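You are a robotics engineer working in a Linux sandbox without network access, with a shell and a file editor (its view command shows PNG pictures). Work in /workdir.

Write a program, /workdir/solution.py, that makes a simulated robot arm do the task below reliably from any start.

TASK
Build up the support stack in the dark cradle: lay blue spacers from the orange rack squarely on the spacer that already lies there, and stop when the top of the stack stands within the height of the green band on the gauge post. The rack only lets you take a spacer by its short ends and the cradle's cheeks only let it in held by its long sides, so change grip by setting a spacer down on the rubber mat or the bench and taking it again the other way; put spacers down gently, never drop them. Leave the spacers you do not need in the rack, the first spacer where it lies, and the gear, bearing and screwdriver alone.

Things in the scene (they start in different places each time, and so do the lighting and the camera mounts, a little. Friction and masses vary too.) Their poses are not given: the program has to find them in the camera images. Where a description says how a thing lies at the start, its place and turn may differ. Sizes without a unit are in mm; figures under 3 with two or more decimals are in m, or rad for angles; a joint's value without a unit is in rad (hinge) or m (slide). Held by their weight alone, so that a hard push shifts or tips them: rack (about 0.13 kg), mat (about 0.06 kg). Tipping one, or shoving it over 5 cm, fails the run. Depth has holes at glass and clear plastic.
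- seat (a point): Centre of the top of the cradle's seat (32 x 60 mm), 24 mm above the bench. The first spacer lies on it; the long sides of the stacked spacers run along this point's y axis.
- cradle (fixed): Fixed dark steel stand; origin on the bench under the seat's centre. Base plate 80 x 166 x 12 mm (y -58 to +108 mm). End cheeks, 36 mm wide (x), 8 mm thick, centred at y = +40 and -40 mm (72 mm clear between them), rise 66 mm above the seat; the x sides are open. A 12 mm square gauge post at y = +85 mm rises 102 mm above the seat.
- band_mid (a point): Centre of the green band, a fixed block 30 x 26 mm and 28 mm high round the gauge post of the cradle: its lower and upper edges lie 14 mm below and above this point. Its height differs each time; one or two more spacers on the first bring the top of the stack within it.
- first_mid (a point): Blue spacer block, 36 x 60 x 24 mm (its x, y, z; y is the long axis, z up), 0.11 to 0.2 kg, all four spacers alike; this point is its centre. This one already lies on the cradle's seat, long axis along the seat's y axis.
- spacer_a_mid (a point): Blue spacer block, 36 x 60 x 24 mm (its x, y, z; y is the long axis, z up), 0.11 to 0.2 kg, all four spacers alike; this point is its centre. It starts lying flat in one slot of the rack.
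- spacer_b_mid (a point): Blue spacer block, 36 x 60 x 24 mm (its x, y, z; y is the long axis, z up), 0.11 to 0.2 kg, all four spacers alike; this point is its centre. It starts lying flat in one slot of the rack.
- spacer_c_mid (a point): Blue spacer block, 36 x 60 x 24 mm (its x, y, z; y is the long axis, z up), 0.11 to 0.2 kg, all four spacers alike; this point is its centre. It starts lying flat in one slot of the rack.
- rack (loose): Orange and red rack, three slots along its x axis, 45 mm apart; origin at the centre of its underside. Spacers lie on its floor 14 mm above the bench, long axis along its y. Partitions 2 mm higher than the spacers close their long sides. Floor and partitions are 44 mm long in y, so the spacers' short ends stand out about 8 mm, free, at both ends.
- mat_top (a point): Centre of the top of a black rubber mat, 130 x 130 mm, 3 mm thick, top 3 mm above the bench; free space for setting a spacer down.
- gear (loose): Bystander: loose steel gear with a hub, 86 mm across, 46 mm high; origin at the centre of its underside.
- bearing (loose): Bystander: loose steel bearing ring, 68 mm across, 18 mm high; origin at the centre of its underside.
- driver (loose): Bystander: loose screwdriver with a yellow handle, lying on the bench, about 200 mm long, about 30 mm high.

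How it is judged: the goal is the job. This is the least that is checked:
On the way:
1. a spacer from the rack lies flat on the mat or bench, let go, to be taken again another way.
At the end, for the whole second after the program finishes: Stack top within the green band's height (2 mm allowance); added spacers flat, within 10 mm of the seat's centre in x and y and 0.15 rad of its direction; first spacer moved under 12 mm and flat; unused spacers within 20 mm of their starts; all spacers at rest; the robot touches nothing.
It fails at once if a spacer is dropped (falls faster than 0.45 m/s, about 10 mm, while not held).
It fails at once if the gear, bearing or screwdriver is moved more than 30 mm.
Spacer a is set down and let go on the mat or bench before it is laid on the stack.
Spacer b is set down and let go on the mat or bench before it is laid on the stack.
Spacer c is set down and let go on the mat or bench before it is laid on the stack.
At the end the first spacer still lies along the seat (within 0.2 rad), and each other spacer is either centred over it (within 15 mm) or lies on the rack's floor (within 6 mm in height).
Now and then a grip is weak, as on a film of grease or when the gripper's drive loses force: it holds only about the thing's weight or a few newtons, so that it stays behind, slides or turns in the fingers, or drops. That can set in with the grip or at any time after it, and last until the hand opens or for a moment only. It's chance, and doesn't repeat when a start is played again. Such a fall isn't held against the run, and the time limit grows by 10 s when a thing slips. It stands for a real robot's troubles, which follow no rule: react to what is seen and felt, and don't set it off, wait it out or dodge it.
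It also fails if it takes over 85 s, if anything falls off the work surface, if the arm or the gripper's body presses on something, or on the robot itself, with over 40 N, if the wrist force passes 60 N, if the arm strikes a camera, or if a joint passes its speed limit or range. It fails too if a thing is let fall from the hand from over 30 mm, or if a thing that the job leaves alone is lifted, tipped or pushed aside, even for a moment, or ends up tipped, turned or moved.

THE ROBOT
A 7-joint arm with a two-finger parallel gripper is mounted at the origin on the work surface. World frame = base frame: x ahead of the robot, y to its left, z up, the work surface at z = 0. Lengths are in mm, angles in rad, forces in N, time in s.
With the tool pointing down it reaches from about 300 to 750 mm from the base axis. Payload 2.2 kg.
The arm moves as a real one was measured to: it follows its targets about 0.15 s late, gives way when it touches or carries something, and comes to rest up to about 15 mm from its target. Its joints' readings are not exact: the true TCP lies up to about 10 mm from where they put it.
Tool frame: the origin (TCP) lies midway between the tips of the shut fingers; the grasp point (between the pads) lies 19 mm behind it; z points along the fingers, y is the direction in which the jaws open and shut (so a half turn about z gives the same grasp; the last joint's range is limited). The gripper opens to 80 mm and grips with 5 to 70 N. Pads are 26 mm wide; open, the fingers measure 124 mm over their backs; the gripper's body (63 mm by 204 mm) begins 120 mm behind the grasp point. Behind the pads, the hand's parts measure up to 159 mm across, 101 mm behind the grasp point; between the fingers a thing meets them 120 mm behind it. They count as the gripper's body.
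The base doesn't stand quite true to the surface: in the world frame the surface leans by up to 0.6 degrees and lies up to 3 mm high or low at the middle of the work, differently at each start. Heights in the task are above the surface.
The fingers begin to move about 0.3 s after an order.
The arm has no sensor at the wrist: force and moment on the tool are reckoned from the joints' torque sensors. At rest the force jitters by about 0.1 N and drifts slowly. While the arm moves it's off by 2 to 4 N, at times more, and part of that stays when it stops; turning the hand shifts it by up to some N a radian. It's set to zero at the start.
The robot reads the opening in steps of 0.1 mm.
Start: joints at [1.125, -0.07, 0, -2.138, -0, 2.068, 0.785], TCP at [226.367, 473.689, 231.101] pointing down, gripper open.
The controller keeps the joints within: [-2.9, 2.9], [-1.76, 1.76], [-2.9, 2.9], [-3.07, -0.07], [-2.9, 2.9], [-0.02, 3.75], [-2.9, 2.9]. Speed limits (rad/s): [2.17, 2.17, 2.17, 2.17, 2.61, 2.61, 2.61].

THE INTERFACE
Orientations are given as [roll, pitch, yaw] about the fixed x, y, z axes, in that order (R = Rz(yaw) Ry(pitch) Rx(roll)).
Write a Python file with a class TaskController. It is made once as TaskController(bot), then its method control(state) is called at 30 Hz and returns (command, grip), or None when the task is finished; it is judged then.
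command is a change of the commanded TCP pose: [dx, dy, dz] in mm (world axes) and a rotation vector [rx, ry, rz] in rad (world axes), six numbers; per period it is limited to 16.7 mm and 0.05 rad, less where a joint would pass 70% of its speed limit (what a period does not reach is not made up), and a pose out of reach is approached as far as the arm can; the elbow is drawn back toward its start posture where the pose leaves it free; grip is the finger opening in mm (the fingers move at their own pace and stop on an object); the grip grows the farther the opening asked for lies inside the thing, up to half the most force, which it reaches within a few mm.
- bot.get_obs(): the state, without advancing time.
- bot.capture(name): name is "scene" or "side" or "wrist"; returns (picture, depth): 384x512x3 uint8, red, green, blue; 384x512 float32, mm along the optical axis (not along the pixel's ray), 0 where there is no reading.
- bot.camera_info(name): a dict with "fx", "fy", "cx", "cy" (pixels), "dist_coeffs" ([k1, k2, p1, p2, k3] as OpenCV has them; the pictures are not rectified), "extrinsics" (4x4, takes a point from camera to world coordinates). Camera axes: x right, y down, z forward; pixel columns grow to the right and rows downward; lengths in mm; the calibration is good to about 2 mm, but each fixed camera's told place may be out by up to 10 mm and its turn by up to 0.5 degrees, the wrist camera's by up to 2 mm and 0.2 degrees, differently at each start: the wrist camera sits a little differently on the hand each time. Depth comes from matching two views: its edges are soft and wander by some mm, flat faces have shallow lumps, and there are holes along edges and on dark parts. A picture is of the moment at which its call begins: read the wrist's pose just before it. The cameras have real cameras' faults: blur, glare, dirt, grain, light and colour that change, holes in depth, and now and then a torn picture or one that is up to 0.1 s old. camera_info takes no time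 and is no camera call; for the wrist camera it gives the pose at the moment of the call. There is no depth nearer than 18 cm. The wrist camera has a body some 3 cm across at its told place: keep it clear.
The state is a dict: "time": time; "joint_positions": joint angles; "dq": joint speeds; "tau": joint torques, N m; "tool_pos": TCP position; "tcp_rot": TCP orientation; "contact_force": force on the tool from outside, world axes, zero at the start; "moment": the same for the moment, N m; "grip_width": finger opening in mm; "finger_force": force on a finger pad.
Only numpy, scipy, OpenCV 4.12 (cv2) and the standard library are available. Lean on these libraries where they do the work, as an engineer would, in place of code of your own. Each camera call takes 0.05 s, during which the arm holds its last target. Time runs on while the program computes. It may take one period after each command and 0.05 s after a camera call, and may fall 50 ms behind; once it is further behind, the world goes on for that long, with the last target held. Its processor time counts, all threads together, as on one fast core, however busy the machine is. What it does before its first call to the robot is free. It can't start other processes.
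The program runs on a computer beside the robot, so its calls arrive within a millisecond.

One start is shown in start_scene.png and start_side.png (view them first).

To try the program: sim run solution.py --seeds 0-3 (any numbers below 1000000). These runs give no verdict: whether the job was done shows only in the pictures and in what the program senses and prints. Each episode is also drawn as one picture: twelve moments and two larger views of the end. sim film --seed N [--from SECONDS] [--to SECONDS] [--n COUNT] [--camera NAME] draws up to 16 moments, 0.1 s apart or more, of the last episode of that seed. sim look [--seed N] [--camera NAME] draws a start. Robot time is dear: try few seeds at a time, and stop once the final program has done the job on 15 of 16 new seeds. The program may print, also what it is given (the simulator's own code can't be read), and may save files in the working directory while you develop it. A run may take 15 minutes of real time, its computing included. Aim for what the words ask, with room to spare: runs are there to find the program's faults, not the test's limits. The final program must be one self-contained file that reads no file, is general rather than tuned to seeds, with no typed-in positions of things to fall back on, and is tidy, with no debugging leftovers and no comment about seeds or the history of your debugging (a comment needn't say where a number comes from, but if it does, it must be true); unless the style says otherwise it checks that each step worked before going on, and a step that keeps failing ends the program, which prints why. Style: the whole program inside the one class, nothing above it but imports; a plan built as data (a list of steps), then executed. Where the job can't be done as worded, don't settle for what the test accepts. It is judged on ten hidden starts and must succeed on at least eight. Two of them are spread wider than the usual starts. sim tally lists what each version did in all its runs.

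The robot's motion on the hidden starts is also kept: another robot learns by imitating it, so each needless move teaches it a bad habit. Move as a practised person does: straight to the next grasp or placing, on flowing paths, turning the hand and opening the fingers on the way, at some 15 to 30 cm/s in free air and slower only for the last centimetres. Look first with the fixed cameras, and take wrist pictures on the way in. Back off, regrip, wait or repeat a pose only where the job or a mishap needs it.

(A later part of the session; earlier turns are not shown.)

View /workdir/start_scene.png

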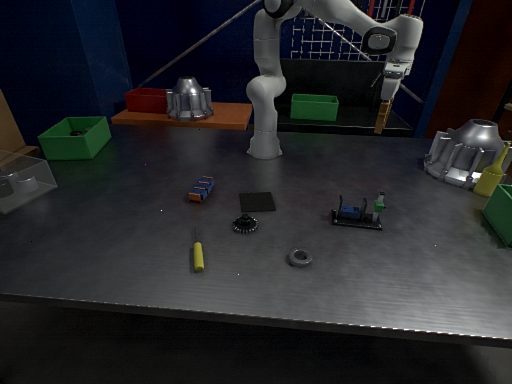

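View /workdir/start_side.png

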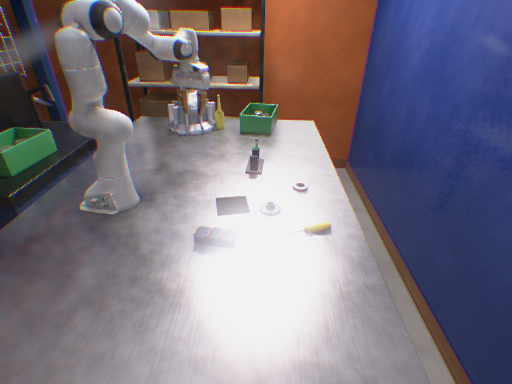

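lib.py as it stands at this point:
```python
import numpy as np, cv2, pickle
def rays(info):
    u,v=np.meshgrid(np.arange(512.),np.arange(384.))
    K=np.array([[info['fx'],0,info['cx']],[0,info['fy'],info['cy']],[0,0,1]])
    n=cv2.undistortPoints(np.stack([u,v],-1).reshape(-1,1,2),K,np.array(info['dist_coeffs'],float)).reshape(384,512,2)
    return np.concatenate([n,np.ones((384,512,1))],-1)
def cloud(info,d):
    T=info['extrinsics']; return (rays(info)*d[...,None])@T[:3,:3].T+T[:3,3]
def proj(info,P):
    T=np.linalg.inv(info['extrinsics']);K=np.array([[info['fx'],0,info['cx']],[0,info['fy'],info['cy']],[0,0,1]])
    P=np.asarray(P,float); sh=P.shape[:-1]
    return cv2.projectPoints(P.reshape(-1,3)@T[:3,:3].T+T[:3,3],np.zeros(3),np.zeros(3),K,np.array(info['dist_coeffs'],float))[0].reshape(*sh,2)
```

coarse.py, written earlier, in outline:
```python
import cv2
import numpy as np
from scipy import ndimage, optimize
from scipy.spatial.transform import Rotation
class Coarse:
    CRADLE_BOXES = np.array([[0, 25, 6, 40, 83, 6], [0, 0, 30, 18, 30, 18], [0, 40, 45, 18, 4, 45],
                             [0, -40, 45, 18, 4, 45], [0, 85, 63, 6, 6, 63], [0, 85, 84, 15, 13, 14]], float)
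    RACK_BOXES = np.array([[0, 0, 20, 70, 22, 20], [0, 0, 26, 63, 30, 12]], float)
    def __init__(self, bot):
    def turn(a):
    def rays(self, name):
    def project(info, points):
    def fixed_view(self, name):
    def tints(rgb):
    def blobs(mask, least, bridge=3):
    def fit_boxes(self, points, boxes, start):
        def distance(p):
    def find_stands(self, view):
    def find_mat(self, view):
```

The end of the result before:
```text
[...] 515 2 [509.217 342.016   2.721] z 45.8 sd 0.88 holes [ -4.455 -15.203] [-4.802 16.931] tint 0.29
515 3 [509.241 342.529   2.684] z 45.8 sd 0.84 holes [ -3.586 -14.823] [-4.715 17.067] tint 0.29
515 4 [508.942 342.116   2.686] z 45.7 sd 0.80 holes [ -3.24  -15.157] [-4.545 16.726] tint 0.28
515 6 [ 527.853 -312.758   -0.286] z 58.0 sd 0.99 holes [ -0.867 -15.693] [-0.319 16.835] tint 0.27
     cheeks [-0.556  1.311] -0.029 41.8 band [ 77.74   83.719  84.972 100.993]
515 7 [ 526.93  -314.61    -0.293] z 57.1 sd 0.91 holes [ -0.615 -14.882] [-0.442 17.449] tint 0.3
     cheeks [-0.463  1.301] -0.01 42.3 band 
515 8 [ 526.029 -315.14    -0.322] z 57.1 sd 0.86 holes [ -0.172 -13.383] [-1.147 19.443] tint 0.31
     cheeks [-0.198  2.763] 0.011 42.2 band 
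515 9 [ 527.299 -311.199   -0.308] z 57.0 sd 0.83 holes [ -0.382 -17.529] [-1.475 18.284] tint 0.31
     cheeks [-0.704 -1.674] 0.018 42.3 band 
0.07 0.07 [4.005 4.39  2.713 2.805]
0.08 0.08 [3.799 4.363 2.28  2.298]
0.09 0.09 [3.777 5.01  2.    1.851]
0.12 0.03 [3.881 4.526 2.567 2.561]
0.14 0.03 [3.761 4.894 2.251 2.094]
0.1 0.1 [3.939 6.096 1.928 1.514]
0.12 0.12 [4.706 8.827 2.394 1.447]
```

```bash
cd /workdir; cat > f2.py <<'E'
from lib import *
from coarse import *
C=Coarse;rows=[]
for n,k,p,z in ((460,0,[445.78,-154.627,-2.8],45),(460,4,[445.78,-154.627,-2.8],45),(515,4,[509,342,2.7],46),(460,6,[461,337.8,.294],54.3),(515,6,[527.853,-312.758,-0.286],58)):
    st,info,im,dep=pickle.load(open(f'data/mv_{n}.pkl','rb'))['pics'][k]
    P=cloud(info,dep);red,gr,bl=C.tints(im.astype(np.float32))
    g=np.dstack(np.mgrid[-45:45:.25,-50:50:.25]);W=np.dstack([g@C.turn(p[2]).T+p[:2],np.full(g.shape[:2],z)])
    uv=C.project(info,W).astype(np.float32)
    f=lambda a,i=1:cv2.remap(a,uv,None,i)
    h=cv2.applyColorMap(np.clip((P[...,2]-z+20)*8,0,255).astype(np.uint8),cv2.COLORMAP_TURBO);h[dep==0]=0
    cm=lambda a:cv2.applyColorMap(np.clip(a,0,255).astype(np.uint8),cv2.COLORMAP_TURBO)
    I=im.astype(np.float32)
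    rows.append(np.hstack([f(im[...,::-1]),f(h,0),cm(f(bl)*300+100),cm(f(I[...,2]-I[...,1])*3+60)]))
cv2.imwrite('pics/o.png',np.vstack(rows))
E
python3 f2.py
```

View /workdir/pics/o.png

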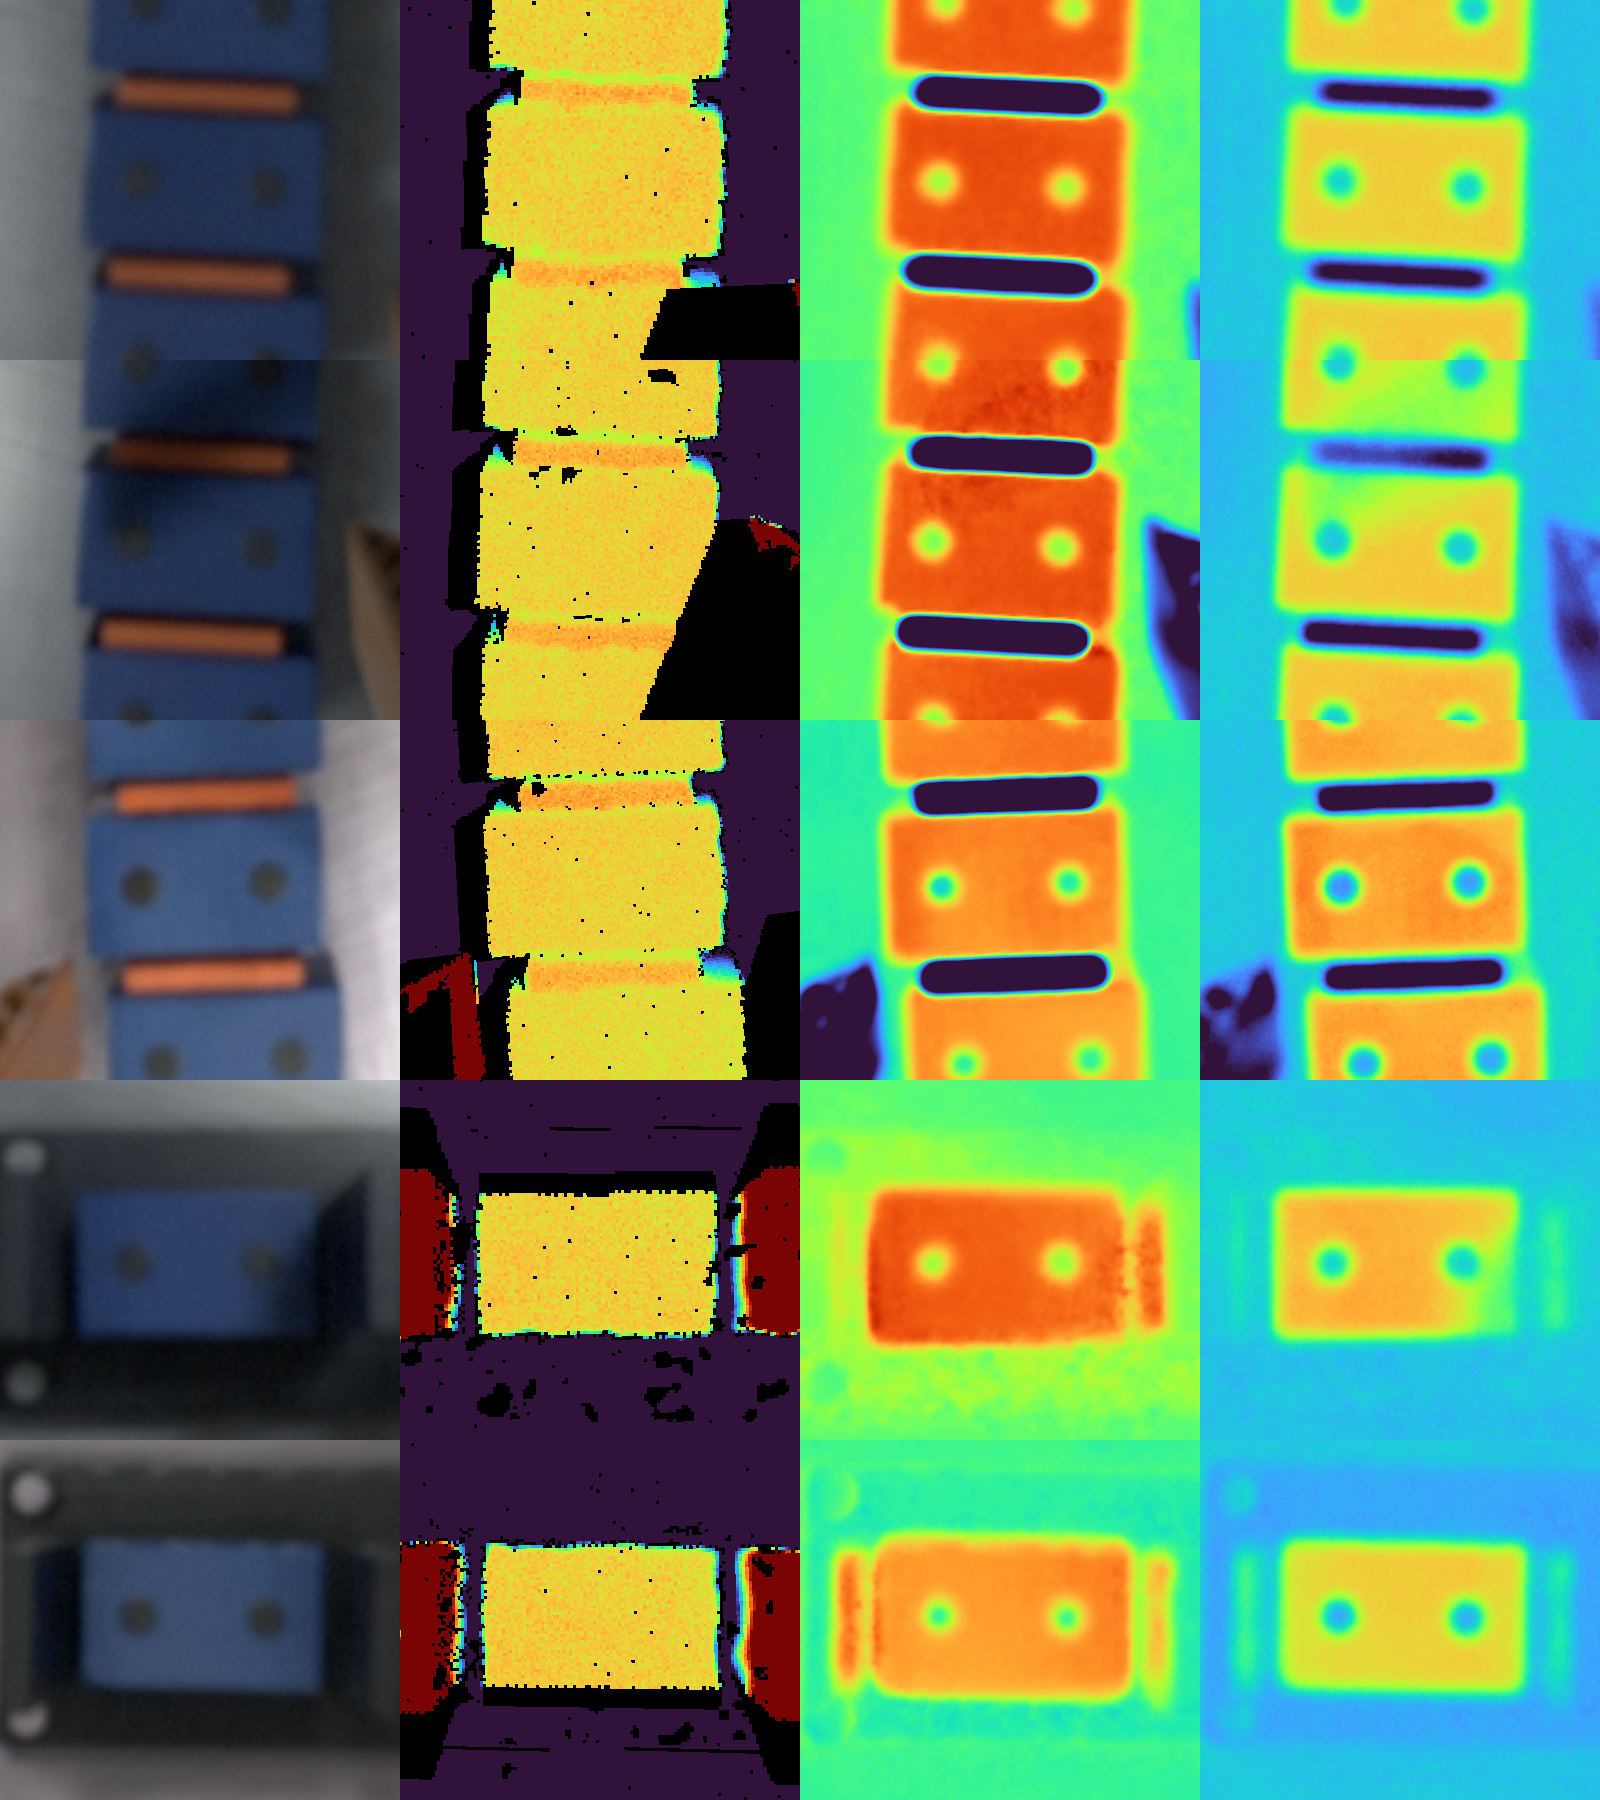

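```bash
cd /workdir; cat > solution.py <<'E'
import cv2
import numpy as np
from scipy import optimize
from scipy.spatial.transform import Rotation


class TaskController:
    """Stacks spacers from the rack in the cradle, changing grip on the mat, up to the green band.

    The plan is a list of (step name, arguments). A step is a generator that yields one command per
    period and raises Mishap when its check fails; the plan is then mended from what is seen.
    Units are mm, rad, N and s. A "site" is [x, y, z, yaw] of the middle of a level face, whose y
    axis is the spacer's long one. A hand pose is [x, y, z, yaw, pitch, roll], upright at 0, 0.
    """

    class Mishap(Exception):
        """A step did not do what it should."""

    # The things. Boxes are [centre, half size], faces are [x, y, half x, half y].
    SPACER = np.array([36.0, 60.0, 24.0])
    SLOT_PITCH, RACK_TOP, MAT_TOP = 45.0, 38.0, 3.0
    PLATE_TOP, FIRST_TOP, CHEEK_TOP, POST_TOP, POST_Y, BAND_HALF = 12.0, 48.0, 90.0, 126.0, 85.0, 14.0
    CRADLE_BOXES = np.array([[0, 25, 6, 40, 83, 6], [0, 0, 30, 18, 30, 18], [0, 40, 45, 18, 4, 45],
                             [0, -40, 45, 18, 4, 45], [0, 85, 63, 6, 6, 63], [0, 85, 84, 15, 13, 14]], float)
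    RACK_BOXES = np.array([[0, 0, 20, 70, 22, 20], [0, 0, 26, 63, 30, 12]], float)
    SPACER_FACE, PLATE_FACE, CHEEK_FACES = [(0, 0, 18, 30)], [(0, 25, 40, 83)], [(0, 40, 18, 4), (0, -40, 18, 4)]

    # The motion.
    SPEED, TURN_SPEED, RAMP = 290.0, 1.35, 0.5
    CLIMB_SPEED, CLIMB_ACCEL, CREEP = 190.0, 600.0, 22.0
    ARM_LAG, GAIN_P, GAIN_I = 0.16, 0.4, 4.0
    TIP_GAP = 5.0       # fingertips above the underside of a held spacer
    TOUCH_FORCE, JAM_FORCE = 4.0, 22.0
    WIDE, NARROW, SQUEEZE = 80.0, 56.0, 12.0
    MAX_TRIES = 4

    def __init__(self, bot):
        cv2.setNumThreads(1)
        self.bot = bot
        self.ray_cache = {}
        self.state = bot.get_obs()
        self.dt = 1 / 30
        roll, pitch, yaw = self.state["tcp_rot"]
        self.ref = np.r_[self.state["tool_pos"], yaw, pitch, self.wrap(roll)]   # where the hand should be now
        self.goal = self.ref.copy()
        self.sent = self.ref.copy()
        self.lagged = [self.ref.copy(), self.ref.copy()]                         # model of the arm's delay
        self.trim = np.zeros(6)
        self.error = np.zeros(6)
        self.servo = np.ones(6, bool)
        self.glides = []
        self.climb, self.sink_limit = 0.0, self.CLIMB_SPEED
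        self.grip = self.WIDE
        self.held_width = None
        self.bench = 0.0        # bench height as the joints read it, where last seen
        self.stacked = 0
        self.script = self.execute()

    def control(self, state):
        self.dt = float(np.clip(state["time"] - self.state["time"], 1 / 30, 0.085))
        self.state = state
        return next(self.script, None)

    # ------------------------------------------------------------------ plan

    def build_plan(self):
        """The steps for every spacer that is still to go on the stack."""
        wanted = int(np.clip(round((self.band - self.FIRST_TOP) / self.SPACER[2]), 1, 2))
        plan = []
        for slot in self.slots[:max(wanted - self.stacked, 0)]:
            plan += [("take_from_rack", slot), ("set_on_mat",), ("take_by_long_sides",),
                     ("lay_on_stack",), ("check_stack",)]
        return plan

    def execute(self):
        """Runs the plan. A step may return a new plan for the rest of the job."""
        plan = [("survey",)]
        while plan:
            name, *args = plan.pop(0)
            try:
                amended = yield from getattr(self, name)(*args)
                plan = plan if amended is None else amended
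            except self.Mishap as mishap:
                print(f"{self.state['time']:.1f} s: {name}: {mishap}")
                return
        print(f"Done: {self.stacked} added, band at {self.band:.0f} mm.")

    # ----------------------------------------------------------------- steps

    def survey(self):
        """Finds rack, cradle, band and mat with the fixed cameras."""
        found, raised = {}, []
        for camera in ("scene", "side"):
            view = self.fixed_view(camera)
            found = {**self.find_cradle(view), **self.find_rack(view), **self.find_mat(view), **found}
            height = cv2.medianBlur(view["height"], 3)
            raised.append(view["cloud"][(height > 12) & (view["height"] > 12) & (view["height"] < 135)][::2])
            missing = {"cradle", "rack", "mat"} - set(found)
            if not missing:
                break
        yield self.tick()
        if missing:
            raise self.Mishap("cannot find the " + ", ".join(sorted(missing)))
        self.cradle, self.rack, self.mat, self.band = (found[k] for k in ("cradle", "rack", "mat", "band"))
        self.band_readings = []
        tops = [(x, y, z) for x in (-15, 15) for y, z in
                ((-40, self.CHEEK_TOP), (40, self.CHEEK_TOP), (self.POST_Y, self.POST_TOP))]
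        points = np.vstack(raised)
        on_cradle = (np.abs(self.to_local(self.cradle, points) - (0, 25)) < (45, 95)).all(1)
        self.obstacles = np.vstack([points[~on_cradle], [[*self.shifted(self.cradle, x, y)[:2], z] for x, y, z in tops]])
        self.slots = sorted((-1, 0, 1), key=lambda k: np.linalg.norm((self.slot_site(k) - self.mat)[:2]))
        return self.build_plan()

    def take_from_rack(self, slot):
        self.grip = self.WIDE
        site = self.slot_site(slot)
        site[3] = self.hand_yaw(site, site[3], self.goal[3])
        site = yield from self.approach(site, lambda view, _: self.see_slot(view, slot), rim=2, hover=45)
        self.bench = site[2] - self.RACK_TOP
        yield from self.grasp(site[2] - self.SPACER[2] + self.TIP_GAP, self.SPACER[1])
        self.slots.remove(slot)

    def set_on_mat(self):
        """Sets the spacer down so turned that a quarter turn of the hand leads on toward the cradle."""
        spare = self.cradle_yaw() - self.goal[3]
        yaw = self.goal[3] + (spare - np.copysign(np.pi / 2, spare)) / 2
        site = np.r_[self.mat[:2], self.bench + self.MAT_TOP, yaw]
        site = yield from self.approach(site, self.see_mat, rim=self.TIP_GAP + 8, hover=45, tolerance=6)
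        self.bench = site[2] - self.MAT_TOP
        yield from self.touch_down(site[2] + self.TIP_GAP)
        self.loose = np.r_[self.pose()[:2], site[2] + self.SPACER[2], self.pose()[3]]
        yield from self.release(self.WIDE)

    def take_by_long_sides(self):
        site = self.loose.copy()
        site[3] = self.hand_yaw(site, site[3] + np.pi / 2, self.cradle_yaw())
        site = yield from self.approach(site, self.see_loose, rim=0, hover=12, across=True, opening=self.NARROW)
        yield from self.grasp(site[2] - self.SPACER[2] + self.TIP_GAP, self.SPACER[0])

    def lay_on_stack(self):
        site = self.stack_site()
        site[2:] = self.bench + self.stack_height(), self.cradle_yaw()
        rim = self.CHEEK_TOP - self.stack_height() + self.TIP_GAP
        site = yield from self.approach(site, self.see_cradle, rim=rim, hover=rim + 24, across=True, tolerance=1.8)
        yield from self.touch_down(site[2] + self.TIP_GAP)
        yield from self.release(self.NARROW)

    def check_stack(self):
        """Draws the hand out of the cradle and looks at the new top of the stack."""
        want = self.stack_site() + (0, 0, self.SPACER[2], 0)
        self.servo[:] = True
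        self.goal[2] = want[2] + 45
        while self.pose()[2] < want[2] + 25:
            yield self.tick()
        seen = self.see_spacer(self.wrist_view(), want, 14)
        print('stack', None if seen is None else (self.to_local(want, seen), (seen - want)[2:]))
        self.stacked += 1
        return self.build_plan()

    # ------------------------------------------------------------ manoeuvres

    def approach(self, site, see, rim, hover, across=False, tolerance=2.5, opening=None):
        """Flies in one arc to just over a site, correcting it from wrist pictures on the way in.

        The site's yaw is the hand's. The hand stays `hover` over it until two pictures agree, and
        `rim` over it until it is lined up. Returns the corrected site.
        """
        site = site.copy()
        quarter = np.array([0, 0, 0, np.pi / 2 * across])
        start, length = self.ref[2], max(np.linalg.norm((site - self.ref[:4])[:2]), 1.0)
        self.set_off(np.r_[site, 0, 0])
        sightings, sure, last_look, looks_at_rest = [], False, -np.inf, 0
        deadline = self.state["time"] + self.time_to_go() + 4
        while self.state["time"] < deadline:
            distance = np.linalg.norm((self.goal - self.ref)[:2])
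            miss = self.goal - self.ref + self.error
            miss = np.linalg.norm(miss[:2]) + 30 * abs(miss[3])
            if sure and miss < tolerance:
                return site
            if opening and sure and miss < 9:
                self.grip = opening
            if sure and distance < 25:
                self.goal[2] = site[2] + min(rim + 5 + miss, hover)
            else:
                slope = max(start - site[2] - hover, 0) / length
                self.goal[2] = site[2] + hover + slope * min(distance, length)
                if distance > 25:
                    self.goal[2] = max(self.goal[2], self.ahead(self.goal)[1].max(initial=0) + 24)
            yield self.tick()
            if not sure and self.time_to_go() < 0.75 and self.state["time"] > last_look + 0.2:
                last_look = self.state["time"]
                looks_at_rest += not self.glides
                seen = see(self.wrist_view(), site - quarter)
                if seen is not None:
                    seen = seen + quarter
                    seen[3] = site[3] + self.wrap(seen[3] - site[3])
                    sure = self.time_to_go() < 0.45 and any(
                        (np.abs(seen - other) < (2.5, 2.5, 2.5, 0.06)).all() for other in sightings[-2:])
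                    sightings.append(seen)
                    site = seen
                    self.correct(np.r_[site, 0, 0])
        raise self.Mishap("the hand does not line up" if sure else "the wrist camera does not find the place")

    def grasp(self, z, width):
        """Sinks to z and shuts the fingers, ordering them early since they start late."""
        self.goal[2] = z
        calm = self.state["contact_force"][2]
        while self.ref[2] > z + 2:
            yield self.tick()
        self.grip = width - self.SQUEEZE
        ordered, widths = self.state["time"], []
        while self.state["time"] < ordered + 1.6:
            yield self.tick()
            widths.append(self.state["grip_width"])
            if self.state["finger_force"] > 1:
                self.servo[:] = False
            if len(widths) > 3 and np.ptp(widths[-3:]) < 0.5 and self.state["finger_force"] > 15:
                break
        if abs(self.state["grip_width"] - width) > 4:
            raise self.Mishap(f"the fingers shut to {self.state['grip_width']:.0f} mm, not {width:.0f}")
        self.held_width = self.state["grip_width"]
        self.wrist_view()

    def touch_down(self, z):
        """Lowers the held spacer, creeping from just over the height z, until it is felt to rest."""
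        self.goal[2] = z - 9
        forces = []
        while True:
            self.sink_limit = np.sqrt(self.CREEP ** 2 + self.CLIMB_ACCEL * max(self.ref[2] - z - 6, 0))
            self.servo[2] = self.pose()[2] > z + 3
            forces.append(self.state["contact_force"][2])
            if len(forces) > 5 and min(forces[-2:]) - np.median(forces[-14:-3]) > self.TOUCH_FORCE:
                break
            if self.lagged[1][2] < z - 8.5:
                raise self.Mishap("nothing was felt under the spacer")
            yield self.tick()
        print('touch', self.pose()[2] - z, (self.pose() - self.goal))
        self.halt()

    def release(self, opening):
        width, self.held_width, self.grip = self.state["grip_width"], None, opening
        ordered = self.state["time"]
        while self.state["grip_width"] < min(width + 5, opening - 1):
            if self.state["time"] > ordered + 2:
                raise self.Mishap("the fingers do not open")
            yield self.tick()

    # ---------------------------------------------------------------- motion

    def pose(self):
        roll, pitch, yaw = self.state["tcp_rot"]
        return np.r_[self.state["tool_pos"], self.ref[3] + self.wrap(yaw - self.ref[3]), pitch, self.wrap(roll)]

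    @staticmethod
    def attitude(pose):
        return Rotation.from_euler("xyz", [np.pi + pose[5], pose[4], pose[3]])

    def ahead(self, target):
        """Distance along the way and height of whatever stands near the way to the target."""
        way = (target - self.ref)[:2]
        length = max(np.linalg.norm(way), 1e-6)
        offsets = self.obstacles[:, :2] - self.ref[:2]
        along = np.clip(offsets @ way / length, 0, length)
        aside = np.linalg.norm(offsets - np.outer(along, way / length), axis=1)
        near = aside < 65
        return np.maximum(along[near] - np.sqrt(65 ** 2 - aside[near] ** 2), 0), self.obstacles[near, 2] + self.bench

    def set_off(self, target):
        """Starts the level part of a move, just late enough for the hand to climb over what is in the way."""
        self.servo[:] = True
        change = target - self.goal
        length = np.linalg.norm(change[:2])
        cruise = max(length / self.SPEED, np.linalg.norm(change[3:]) / self.TURN_SPEED, 0.03)
        ramp = min(self.RAMP, np.sqrt(cruise * self.RAMP))
        delay = 0.1
        if length > 25:
            along, height = self.ahead(target)
            rise = height + 8 - self.ref[2]
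            late = rise / self.CLIMB_SPEED + 0.1 - along * cruise / length - np.minimum(along / 150, ramp / 3)
            delay = late[rise > 0].max(initial=0)
        self.glide(target, cruise + ramp, ramp, delay)

    def correct(self, target):
        """Bends the move under way to a slightly different end."""
        change = target - self.goal
        size = np.linalg.norm(change[:2]) + 100 * abs(change[3])
        duration = max(self.time_to_go(), 0.1 * np.sqrt(size), 0.1)
        self.glide(target, duration, duration / 2, 0)

    def glide(self, target, duration, ramp, delay):
        change = target - self.goal
        change[2] = 0
        self.goal += change
        self.glides.append(dict(change=change, duration=duration, ramp=ramp, clock=-delay))

    def time_to_go(self):
        return max((g["duration"] - g["clock"] for g in self.glides), default=0.0)

    def halt(self):
        """Stops a descent where the arm is and stops correcting, so as not to fight a contact."""
        self.goal[2] = self.ref[2] = self.lagged[0][2] = self.lagged[1][2]
        self.climb, self.sink_limit = 0.0, self.CLIMB_SPEED
        self.servo[:] = False

    @staticmethod
    def progress(duration, ramp, clock, **_):
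        """Share of the way done at a steady speed with cosine ramps."""
        def ramped(t):
            u = np.clip(t, 0, ramp)
            return (u - ramp / np.pi * np.sin(np.pi * u / ramp)) / 2 + max(t - ramp, 0)
        return (ramped(clock) - ramped(clock - duration + ramp)) / (duration - ramp)

    def tick(self):
        """Advances the path by one period and returns the command that keeps the arm on it."""
        if self.held_width and self.state["grip_width"] < self.held_width - 5:
            raise self.Mishap("the spacer slipped out of the fingers")
        dt = self.dt
        for _ in range(4):
            share = 1 - np.exp(-dt / 4 / (self.ARM_LAG / 2))
            self.lagged[0] += share * (self.ref - self.lagged[0])
            self.lagged[1] += share * (self.lagged[0] - self.lagged[1])
        self.error = np.where(self.servo, self.lagged[1] - self.pose(), self.error)
        bound = np.repeat([20, 0.08], 3)
        self.trim = np.clip(self.trim + self.servo * self.GAIN_I * self.error * dt, -bound, bound)

        z = self.ref[2]
        for _ in range(4):
            gap = self.goal[2] - z
            speed = min(np.sqrt(1.6 * self.CLIMB_ACCEL * abs(gap)), abs(gap) / 0.05)
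            speed = np.clip(np.copysign(speed, gap), -min(self.sink_limit, self.CLIMB_SPEED), self.CLIMB_SPEED)
            self.climb += np.clip(speed - self.climb, -self.CLIMB_ACCEL * dt / 4, self.CLIMB_ACCEL * dt / 4)
            z += self.climb * dt / 4
        for g in self.glides:
            g["clock"] += dt
        self.glides = [g for g in self.glides if g["clock"] < g["duration"]]
        self.ref = self.goal - sum(g["change"] * (1 - self.progress(**g)) for g in self.glides)
        self.ref[2] = z

        step = self.ref + self.trim + self.GAIN_P * self.error - self.sent
        step /= max(1, np.linalg.norm(step[:3]) / 16, np.linalg.norm(step[3:]) / 0.049)
        turn = self.attitude(self.sent + step) * self.attitude(self.sent).inv()
        self.sent = self.sent + step
        return np.r_[step[:3], turn.as_rotvec()], self.grip

    # -------------------------------------------------------------- geometry

    @staticmethod
    def wrap(angle):
        """The smallest angle that differs from this one by half turns."""
        return (angle + np.pi / 2) % np.pi - np.pi / 2

    @staticmethod
    def turn(angle):
        return np.array([[np.cos(angle), -np.sin(angle)], [np.sin(angle), np.cos(angle)]])

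    def to_local(self, site, points):
        return (points[..., :2] - site[:2]) @ self.turn(site[3])

    def shifted(self, site, x, y):
        return site + np.r_[self.turn(site[3]) @ (x, y), 0, 0]

    def slot_site(self, slot):
        return self.shifted(self.rack, slot * self.SLOT_PITCH, 0)

    def stack_height(self):
        return self.FIRST_TOP + self.stacked * self.SPACER[2]

    def stack_site(self):
        return self.cradle + (0, 0, self.stack_height(), 0)

    def hand_yaw(self, place, yaw, liked):
        """Of the hand yaws half a turn apart, the one nearest `liked` that the last joint allows."""
        bearing = np.arctan2(place[1], place[0])
        options = bearing + self.wrap(yaw - bearing) + np.pi * np.arange(-1, 2)
        options = options[(options - bearing > -1.95) & (options - bearing < 2.4)]
        return options[np.abs(options - liked).argmin()]

    def cradle_yaw(self):
        """Hand yaw at the cradle, with the wrist camera leading on the way from the mat if it can."""
        way = self.cradle - self.mat
        return self.hand_yaw(self.cradle, self.cradle[3] + np.pi / 2, np.arctan2(way[1], way[0]))

    # --------------------------------------------------------------- cameras

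    def rays(self, camera):
        if camera not in self.ray_cache:
            info = self.bot.camera_info(camera)
            matrix = np.array([[info["fx"], 0, info["cx"]], [0, info["fy"], info["cy"]], [0, 0, 1]])
            x, y = cv2.initInverseRectificationMap(matrix, np.asarray(info["dist_coeffs"], float),
                                                   np.eye(3), np.eye(3), (512, 384), cv2.CV_32FC1)
            self.ray_cache[camera] = np.dstack([x, y, np.ones_like(x)])
        return self.ray_cache[camera]

    @staticmethod
    def project(info, points):
        """Pixels of a grid of world points (cv2.projectPoints is too slow for grids)."""
        pose = info["extrinsics"]
        seen = ((points - pose[:3, 3]) @ pose[:3, :3]).astype(np.float32)
        x, y = (seen[..., k] / np.maximum(seen[..., 2], 1) for k in (0, 1))
        k1, k2, p1, p2, k3 = map(float, info["dist_coeffs"])
        r2 = np.minimum(x * x + y * y, 1.5)
        k = 1 + r2 * (k1 + r2 * (k2 + r2 * k3)) + 2 * (p1 * y + p2 * x)
        return np.stack([info["fx"] * (x * k + p2 * r2) + info["cx"],
                         info["fy"] * (y * k + p1 * r2) + info["cy"]], -1).astype(np.float32)

    @staticmethod
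    def tints(picture, bench):
        """How red, green and blue each pixel is, with the bench's colour taken as grey."""
        grey = np.median(picture[::4, ::4][bench[::4, ::4]], 0) + 1 if bench[::4, ::4].any() else np.ones(3)
        r, g, b = (c * float(grey.mean() / k) for c, k in
                   zip(cv2.split(cv2.GaussianBlur(picture.astype(np.float32), (3, 3), 0.7)), grey))
        scale = np.maximum(np.maximum(r, g), b) + 10
        return dict(red=(r - np.maximum(g, b)) / scale, green=(g - np.maximum(r, b)) / scale,
                    blue=(b - np.maximum(r, g)) / scale, light=(r + g + b) / 3)

    @staticmethod
    def blobs(mask, least):
        """Masks of the largest patches, the largest first."""
        count, labels = cv2.connectedComponents(cv2.dilate(mask.astype(np.uint8), np.ones((3, 3), np.uint8)))
        sizes = np.bincount(labels[mask], minlength=count)
        return [mask & (labels == k) for k in np.argsort(-sizes)[:8] if sizes[k] >= least]

    # --------------------------------------------------------- fixed cameras

    def fixed_view(self, camera):
        """Median of three pictures, with heights taken from the bench's own plane."""
        shots = [self.bot.capture(camera) for _ in range(3)]
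        picture, depth = (np.clip(a, np.minimum(b, c), np.maximum(b, c)) for a, b, c in zip(*shots))
        info = self.bot.camera_info(camera)
        cloud = cv2.transform(self.rays(camera) * depth[..., None], info["extrinsics"][:3])
        x, y, z = cv2.split(cloud)
        area = (depth > 0) & (np.hypot(x, y) > 220) & (np.hypot(x, y) < 900) & (x > 150) & (np.abs(y) < 680)
        flat = cloud[area & (np.abs(z) < 35)][::5].astype(float)
        basis, keep = np.c_[flat[:, :2], np.ones(len(flat))], np.ones(len(flat), bool)
        for tolerance in (10, 5, 4, 4):
            plane = np.linalg.lstsq(basis[keep], flat[keep, 2], rcond=None)[0]
            keep = np.abs(basis @ plane - flat[:, 2]) < tolerance
        cloud[..., 2] -= plane[0] * x + plane[1] * y + plane[2]
        height = cloud[..., 2] * area
        return dict(info=info, cloud=cloud, height=height, plane=plane, **self.tints(picture, area & (np.abs(height) < 4)))

    def fit_boxes(self, points, boxes, site):
        """Slides a model made of boxes onto points. Returns its site and the share of points on it."""
        def distance(p):
            local = np.c_[(points[:, :2] - p[:2]) @ self.turn(p[2]), points[:, 2]]
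            out = np.abs(local[:, None] - boxes[:, :3]) - boxes[:, 3:]
            return (np.linalg.norm(np.maximum(out, 0), axis=2) + np.minimum(out.max(2), 0)).min(1)
        fit = optimize.least_squares(distance, site[[0, 1, 3]], loss="cauchy", f_scale=4, x_scale=[1, 1, 0.02], max_nfev=20)
        return np.insert(fit.x, 2, site[2]), np.mean(np.abs(fit.fun) < 7)

    def find_cradle(self, view):
        """The cradle is a blue patch with a green one at the post's distance."""
        cloud, height = view["cloud"], view["height"]
        bands = self.blobs((height > 50) & (height < 125) & (view["green"] > 0.12), 6)
        pairs = []
        for spacer in self.blobs((height > 18) & (height < 58) & (view["blue"] > 0.1), 12):
            for band in bands:
                seat, post = np.median(cloud[spacer], 0), np.median(cloud[band], 0)
                dx, dy = (post - seat)[:2]
                if abs(np.hypot(dx, dy) - self.POST_Y) < 28:
                    site = np.r_[seat[:2], 0, np.arctan2(-dx, dy)].astype(float)
                    points = cloud[(height > 16) & (height < 130)]
                    points = points[(np.abs(self.to_local(site, points) - (0, 25)) < (40, 90)).all(1)]
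                    boxes = self.CRADLE_BOXES.copy()
                    boxes[-1, 2] = post[2]
                    site, share = self.fit_boxes(points, boxes, site)
                    if share > 0.6:
                        pairs.append((share * len(points), dict(cradle=site, band=float(post[2]))))
        return max(pairs, key=lambda pair: pair[0], default=(0, {}))[1]

    def find_rack(self, view):
        """The rack is a low patch that is both blue and orange."""
        low = (view["height"] > 18) & (view["height"] < 58)
        blue, orange = view["blue"] > 0.1, view["red"] > 0.15
        patches = [(min(orange[b].sum(), blue[b].sum()), b) for b in self.blobs(low & (blue | orange), 40)]
        score, patch = max(patches, key=lambda p: p[0], default=(0, None))
        if score < 6:
            return {}
        points = view["cloud"][patch][:, :2]
        axis = np.linalg.eigh(np.cov(points.T))[1][:, 1]
        site = np.r_[np.median(points, 0), self.RACK_TOP, np.arctan2(axis[1], axis[0])]
        points = view["cloud"][low]
        site, share = self.fit_boxes(points[(np.abs(self.to_local(site, points)) < (95, 45)).all(1)], self.RACK_BOXES, site)
        return dict(rack=site) if share > 0.6 else {}

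    def find_mat(self, view):
        """The mat is a flat square darker than the bench along all four sides."""
        cell = 5.0
        x, y = np.mgrid[150:900:cell, -650:650:cell]
        a, b, c = view["plane"]
        pixels = self.project(view["info"], np.dstack([x, y, a * x + b * y + c + self.MAT_TOP]))
        shade = np.log(cv2.remap(view["light"], pixels, None, cv2.INTER_LINEAR) + 8)
        raised = cv2.remap((view["height"] > 9).astype(np.float32), pixels, None, cv2.INTER_NEAREST)
        allowed = (cv2.blur(raised, (21, 21)) < 0.25) & (np.hypot(x, y) > 280) & (np.hypot(x, y) < 800)
        offsets = np.dstack(np.mgrid[-22:23, -22:23]) * cell
        best, found = 0.12, {}
        for yaw in np.arange(0, np.pi / 2, np.pi / 16):
            u, v = np.moveaxis(offsets @ self.turn(yaw), 2, 0)
            steps = []
            for out, along in ((u, v), (-u, v), (v, u), (-v, u)):
                outer, inner = ((np.abs(along) < 58) & (np.abs(out - middle) < 8) for middle in (74, 56))
                steps.append(cv2.filter2D(shade, -1, (outer / outer.sum() - inner / inner.sum()).astype(np.float32)))
            score = (np.min(steps, 0) + np.mean(steps, 0)) / 2 * allowed
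            k = np.unravel_index(score.argmax(), score.shape)
            if score[k] > best:
                best, found = score[k], dict(mat=np.array([x[k], y[k], self.MAT_TOP, yaw]))
        return found

    # ---------------------------------------------------------- wrist camera

    def wrist_view(self):
        """A wrist picture with its points in the world; their height is NaN where there is no depth."""
        state, info = self.bot.get_obs(), self.bot.camera_info("wrist")
        picture, depth = self.bot.capture("wrist")
        depth = np.where(depth > 0, depth, np.float32(np.nan))
        cloud = cv2.transform(self.rays("wrist") * depth[..., None], info["extrinsics"][:3])
        height = cloud[..., 2].copy()
        bench = (height < self.bench + 14) & (picture[..., 1] > 40) & (picture[..., 1] < 235)
        return dict(info=info, state=state, cloud=cloud, height=height, **self.tints(picture, bench))

    def top_view(self, view, site, radius, *layers):
        """Layers of a picture, redrawn at 1 mm a cell on the level plane through a site."""
        cells = np.dstack(np.mgrid[-radius:radius, -radius:radius]) + 0.5
        points = np.dstack([cells @ self.turn(site[3]).T + site[:2], np.full(cells.shape[:2], site[2])])
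        pixels = self.project(view["info"], points)
        pixels[np.hypot(cells[..., 0], cells[..., 1]) > radius] = -9
        return [cv2.remap(view[k], pixels, None, cv2.INTER_NEAREST, borderValue=np.nan) for k in layers]

    def match(self, layers, site, reach):
        """Shifts and turns a site so that its faces cover the most evidence. Returns it and the area covered.

        A layer is (evidence, faces): a top view that is 1 on the faces, -1 off them and 0 where hidden.
        """
        shifts, yaws = np.arange(-reach, reach + 1), np.linspace(-0.2, 0.2, 17)
        score = np.zeros((len(yaws), len(shifts), len(shifts)))
        for evidence, faces in layers:
            size = len(evidence)
            for k, yaw in enumerate(yaws):
                spin = cv2.getRotationMatrix2D(((size - 1) / 2,) * 2, -np.degrees(yaw), 1)
                sums = cv2.integral(cv2.warpAffine(evidence.astype(np.float32), spin, (size, size)))
                for x, y, half_x, half_y in faces:
                    x0, x1, y0, y1 = (np.clip(size // 2 + int(edge) + shifts, 0, size)
                                      for edge in (x - half_x, x + half_x, y - half_y, y + half_y))
                    strips = sums[x1] - sums[x0]
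                    score[k] += strips[:, y1] - strips[:, y0]
        weight = np.exp((score - score.max()) / 15)
        weight /= weight.sum()
        found = self.shifted(site, weight.sum((0, 2)) @ shifts, weight.sum((0, 1)) @ shifts)
        return found + (0, 0, 0, weight.sum((1, 2)) @ yaws), score.max()

    @staticmethod
    def level(heights, near, within):
        """The commonest height near the given one, or None if too few points have it."""
        heights = heights[np.abs(heights - near) < within]
        if len(heights) < 40:
            return None
        counts, edges = np.histogram(heights, np.arange(near - within, near + within + 1))
        peak = edges[np.convolve(counts, [1, 2, 1], "same").argmax()] + 0.5
        return float(np.median(heights[np.abs(heights - peak) < 2.5]))

    def see_spacer(self, view, site, reach, faces=SPACER_FACE):
        """The site of the top of a spacer, or of a row of them, that lies flat near the given site."""
        height, blue = self.top_view(view, site, 25 + reach, "height", "blue")
        z = self.level(height[blue > 0.1], site[2], 18)
        if z is None:
            return None
        tint = np.median(blue[(blue > 0.1) & (np.abs(height - z) < 3)])
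        site = np.r_[site[:2], z, site[3]]
        radius = int(38 + reach + max(abs(face[0]) for face in faces))
        height, blue, red = self.top_view(view, site, radius, "height", "blue", "red")
        on = np.where(np.isnan(height), blue > 0.65 * tint, (np.abs(height - z) < 3.5) & (blue > 0.3 * tint))
        off = (height < z - 3.5) | (red > 0.1) | (np.isnan(height) & (blue < 0.65 * tint))
        found, area = self.match([(1.0 * on - off, faces)], site, reach)
        return found if area > 0.65 * len(faces) * self.SPACER[0] * self.SPACER[1] else None

    def see_slot(self, view, slot):
        row = [(k * self.SLOT_PITCH, 0, 18, 30) for k in self.slots]
        rack = self.see_spacer(view, self.rack, 32, row)
        if rack is not None:
            self.rack = rack
        return self.see_spacer(view, self.slot_site(slot), 12)

    def see_loose(self, view, site):
        return self.see_spacer(view, site, 16)

    def see_mat(self, view, site):
        z = self.level(self.top_view(view, site, 60, "height")[0], site[2], 16)
        return site.copy() if z is None else np.r_[site[:2], z, site[3]]

    def see_cradle(self, view, site):
        """The site of the stack's top, from the outlines of that top, the cheeks and the base plate."""
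        site = np.r_[site[:2], site[2] - self.stack_height(), self.cradle[3]]
        levels = ((self.PLATE_TOP, self.PLATE_FACE), (self.stack_height(), self.SPACER_FACE),
                  (self.CHEEK_TOP, self.CHEEK_FACES))
        points = view["cloud"][view["height"] > site[2] + 30]
        heights = points[(np.abs(self.to_local(site, points)) < (45, 60)).all(1), 2]
        bench = self.level(np.r_[heights - self.stack_height(), heights - self.CHEEK_TOP], site[2], 14)
        if bench is None:
            return None
        site[2] = bench
        layers = []
        for top, faces in levels:
            above = self.top_view(view, site + (0, 0, top, 0), 92, "height")[0] - bench - top
            layers.append((1.0 * (np.abs(above) < 4.5) - (above < -4.5), faces))
        site, area = self.match(layers, site, 30)
        if area < 1500:
            return None
        self.cradle, self.bench = site, bench
        self.read_band(view)
        return self.stack_site()

    def read_band(self, view):
        """Measures the band's top face against the top of the cheek next to it, if both are in view."""
        high = view["height"] > self.cradle[2] + 60
        points, green = view["cloud"][high], view["green"][high] > 0.1
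        x, y = self.to_local(self.cradle, points).T
        off_post = np.maximum(np.abs(x), np.abs(y - self.POST_Y))
        band = self.level(points[green & (off_post > 7) & (off_post < 20), 2], self.cradle[2] + 98, 26)
        cheek = self.level(points[(np.abs(x) < 20) & (np.abs(y - 40) < 6), 2], self.cradle[2] + self.CHEEK_TOP, 6)
        if band is not None and cheek is not None:
            self.band_readings.append(self.CHEEK_TOP + band - cheek - self.BAND_HALF)
            self.band = float(np.median(self.band_readings))
E
cat > harness.py <<'E'


import pickle as _pk
_Base = TaskController
class _Bot:
    def __init__(s, bot): s.b = bot; s.pics = []
    def get_obs(s): return s.b.get_obs()
    def camera_info(s, n): return s.b.camera_info(n)
    def capture(s, n):
        st, i = s.b.get_obs(), s.b.camera_info(n); r = s.b.capture(n); s.pics.append((n, st, i, *r)); return r
class TaskController(_Base):
    def __init__(s, bot):
        np.set_printoptions(precision=2, suppress=True, linewidth=200)
        s.log = []; s.ev = []; s.cur = ''
        super().__init__(_Bot(bot))
        for n in ('see_slot', 'see_loose', 'see_mat', 'see_cradle', 'see_holes', 'see_stray'):
            if hasattr(s, n): setattr(s, n, s.wrapf(n, getattr(s, n)))
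        for n in ('take_from_rack', 'set_on_mat', 'take_by_long_sides', 'lay_on_stack', 'check_stack', 'grasp', 'touch_down', 'release', 'find_stray', 'take_stray'):
            if hasattr(s, n): setattr(s, n, s.wrapg(n, getattr(s, n)))
    def wrapf(s, n, f):
        def g(*a):
            snap = {k: np.copy(getattr(s, k)) for k in ('rack', 'cradle', 'bench', 'stacked', 'slots')}
            r = f(*a); s.ev.append((s.state['time'], n, len(s.bot.pics) - 1, r, a[1:], snap)); return r
        return g
    def wrapg(s, n, f):
        def g(*a, **k):
            s.cur = n; return (yield from f(*a, **k))
        return g
    def hook(s, r): return r
    def control(s, st):
        try: r = super().control(st)
        except Exception:
            import traceback; print(traceback.format_exc()); r = None
        if r is not None: r = s.hook(r)
        s.log.append((st, s.cur, s.ref.copy(), s.goal.copy(), s.error.copy(), s.grip))
        if r is None or (st['time'] > 83 and not hasattr(s, 'dumped')):
            s.dumped = 1
            fn = '/workdir/data/run_%d.pkl' % (abs(s.bot.pics[0][2]['extrinsics'][:3, 3].sum()) * 100)
            _pk.dump(dict(log=s.log, ev=s.ev, pics=s.bot.pics), open(fn, 'wb')); print(fn, 'band', np.array(s.band_readings), 't %.1f' % st['time'])
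        return r
E
cat > go.sh <<'E'
#!/bin/bash
# usage: go.sh seeds [extra hook file]
cd /workdir; cat solution.py harness.py $2 > dev.py; sim run dev.py --seeds $1 | tee last.txt | grep -v drawn
awk '/^seed [0-9]+:/{s=$2;sub(":","",s)} /data\/run_/{print $1, "/workdir/data/s" s ".pkl"}' last.txt | while read a b; do [ -f $a ] && mv $a $b; done; grep drawn last.txt | tail -1
E
chmod +x go.sh; ./go.sh 1,4
```

```text
seed 1: ran (27.85 s, 0.23 s of it while the program computed)
  peaks (forces smoothed over 0.04 s; joint_speed as a share of its limit): {'wrist_N': 13.62, 'joint_speed': 0.54}
  printed:
    touch 4.562295702485439 [ 1.14 -0.19 13.56 -0.    0.   -0.  ]
    touch 36.98958974588355 [-0.86 -8.96 45.99 -0.01  0.01  0.03]
    stack (array([ 3.32, -3.77]), array([0.47, 0.06]))
    touch 0.7275825822937012 [ 0.29  0.76  9.73  0.    0.   -0.  ]
    touch 13.916053308631291 [ 0.34 -5.24 22.92 -0.    0.01 -0.  ]
    stack (array([-3.09,  0.15]), array([ 0.6, -0. ]))
    Done: 2 added, band at 87 mm.
    /workdir/data/run_199354.pkl band [87.05 86.82] t 26.5
seed 4: ran (6.7 s, 0.23 s of it while the program computed)
  peaks (forces smoothed over 0.04 s; joint_speed as a share of its limit): {'wrist_N': 8.46, 'joint_speed': 0.45}
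  printed:
    5.4 s: take_from_rack: the fingers shut to 48 mm, not 60
    /workdir/data/run_201467.pkl band [] t 5.4
2 run
seed 4 drawn, picture: /workdir/pics/film_12_4.png
```

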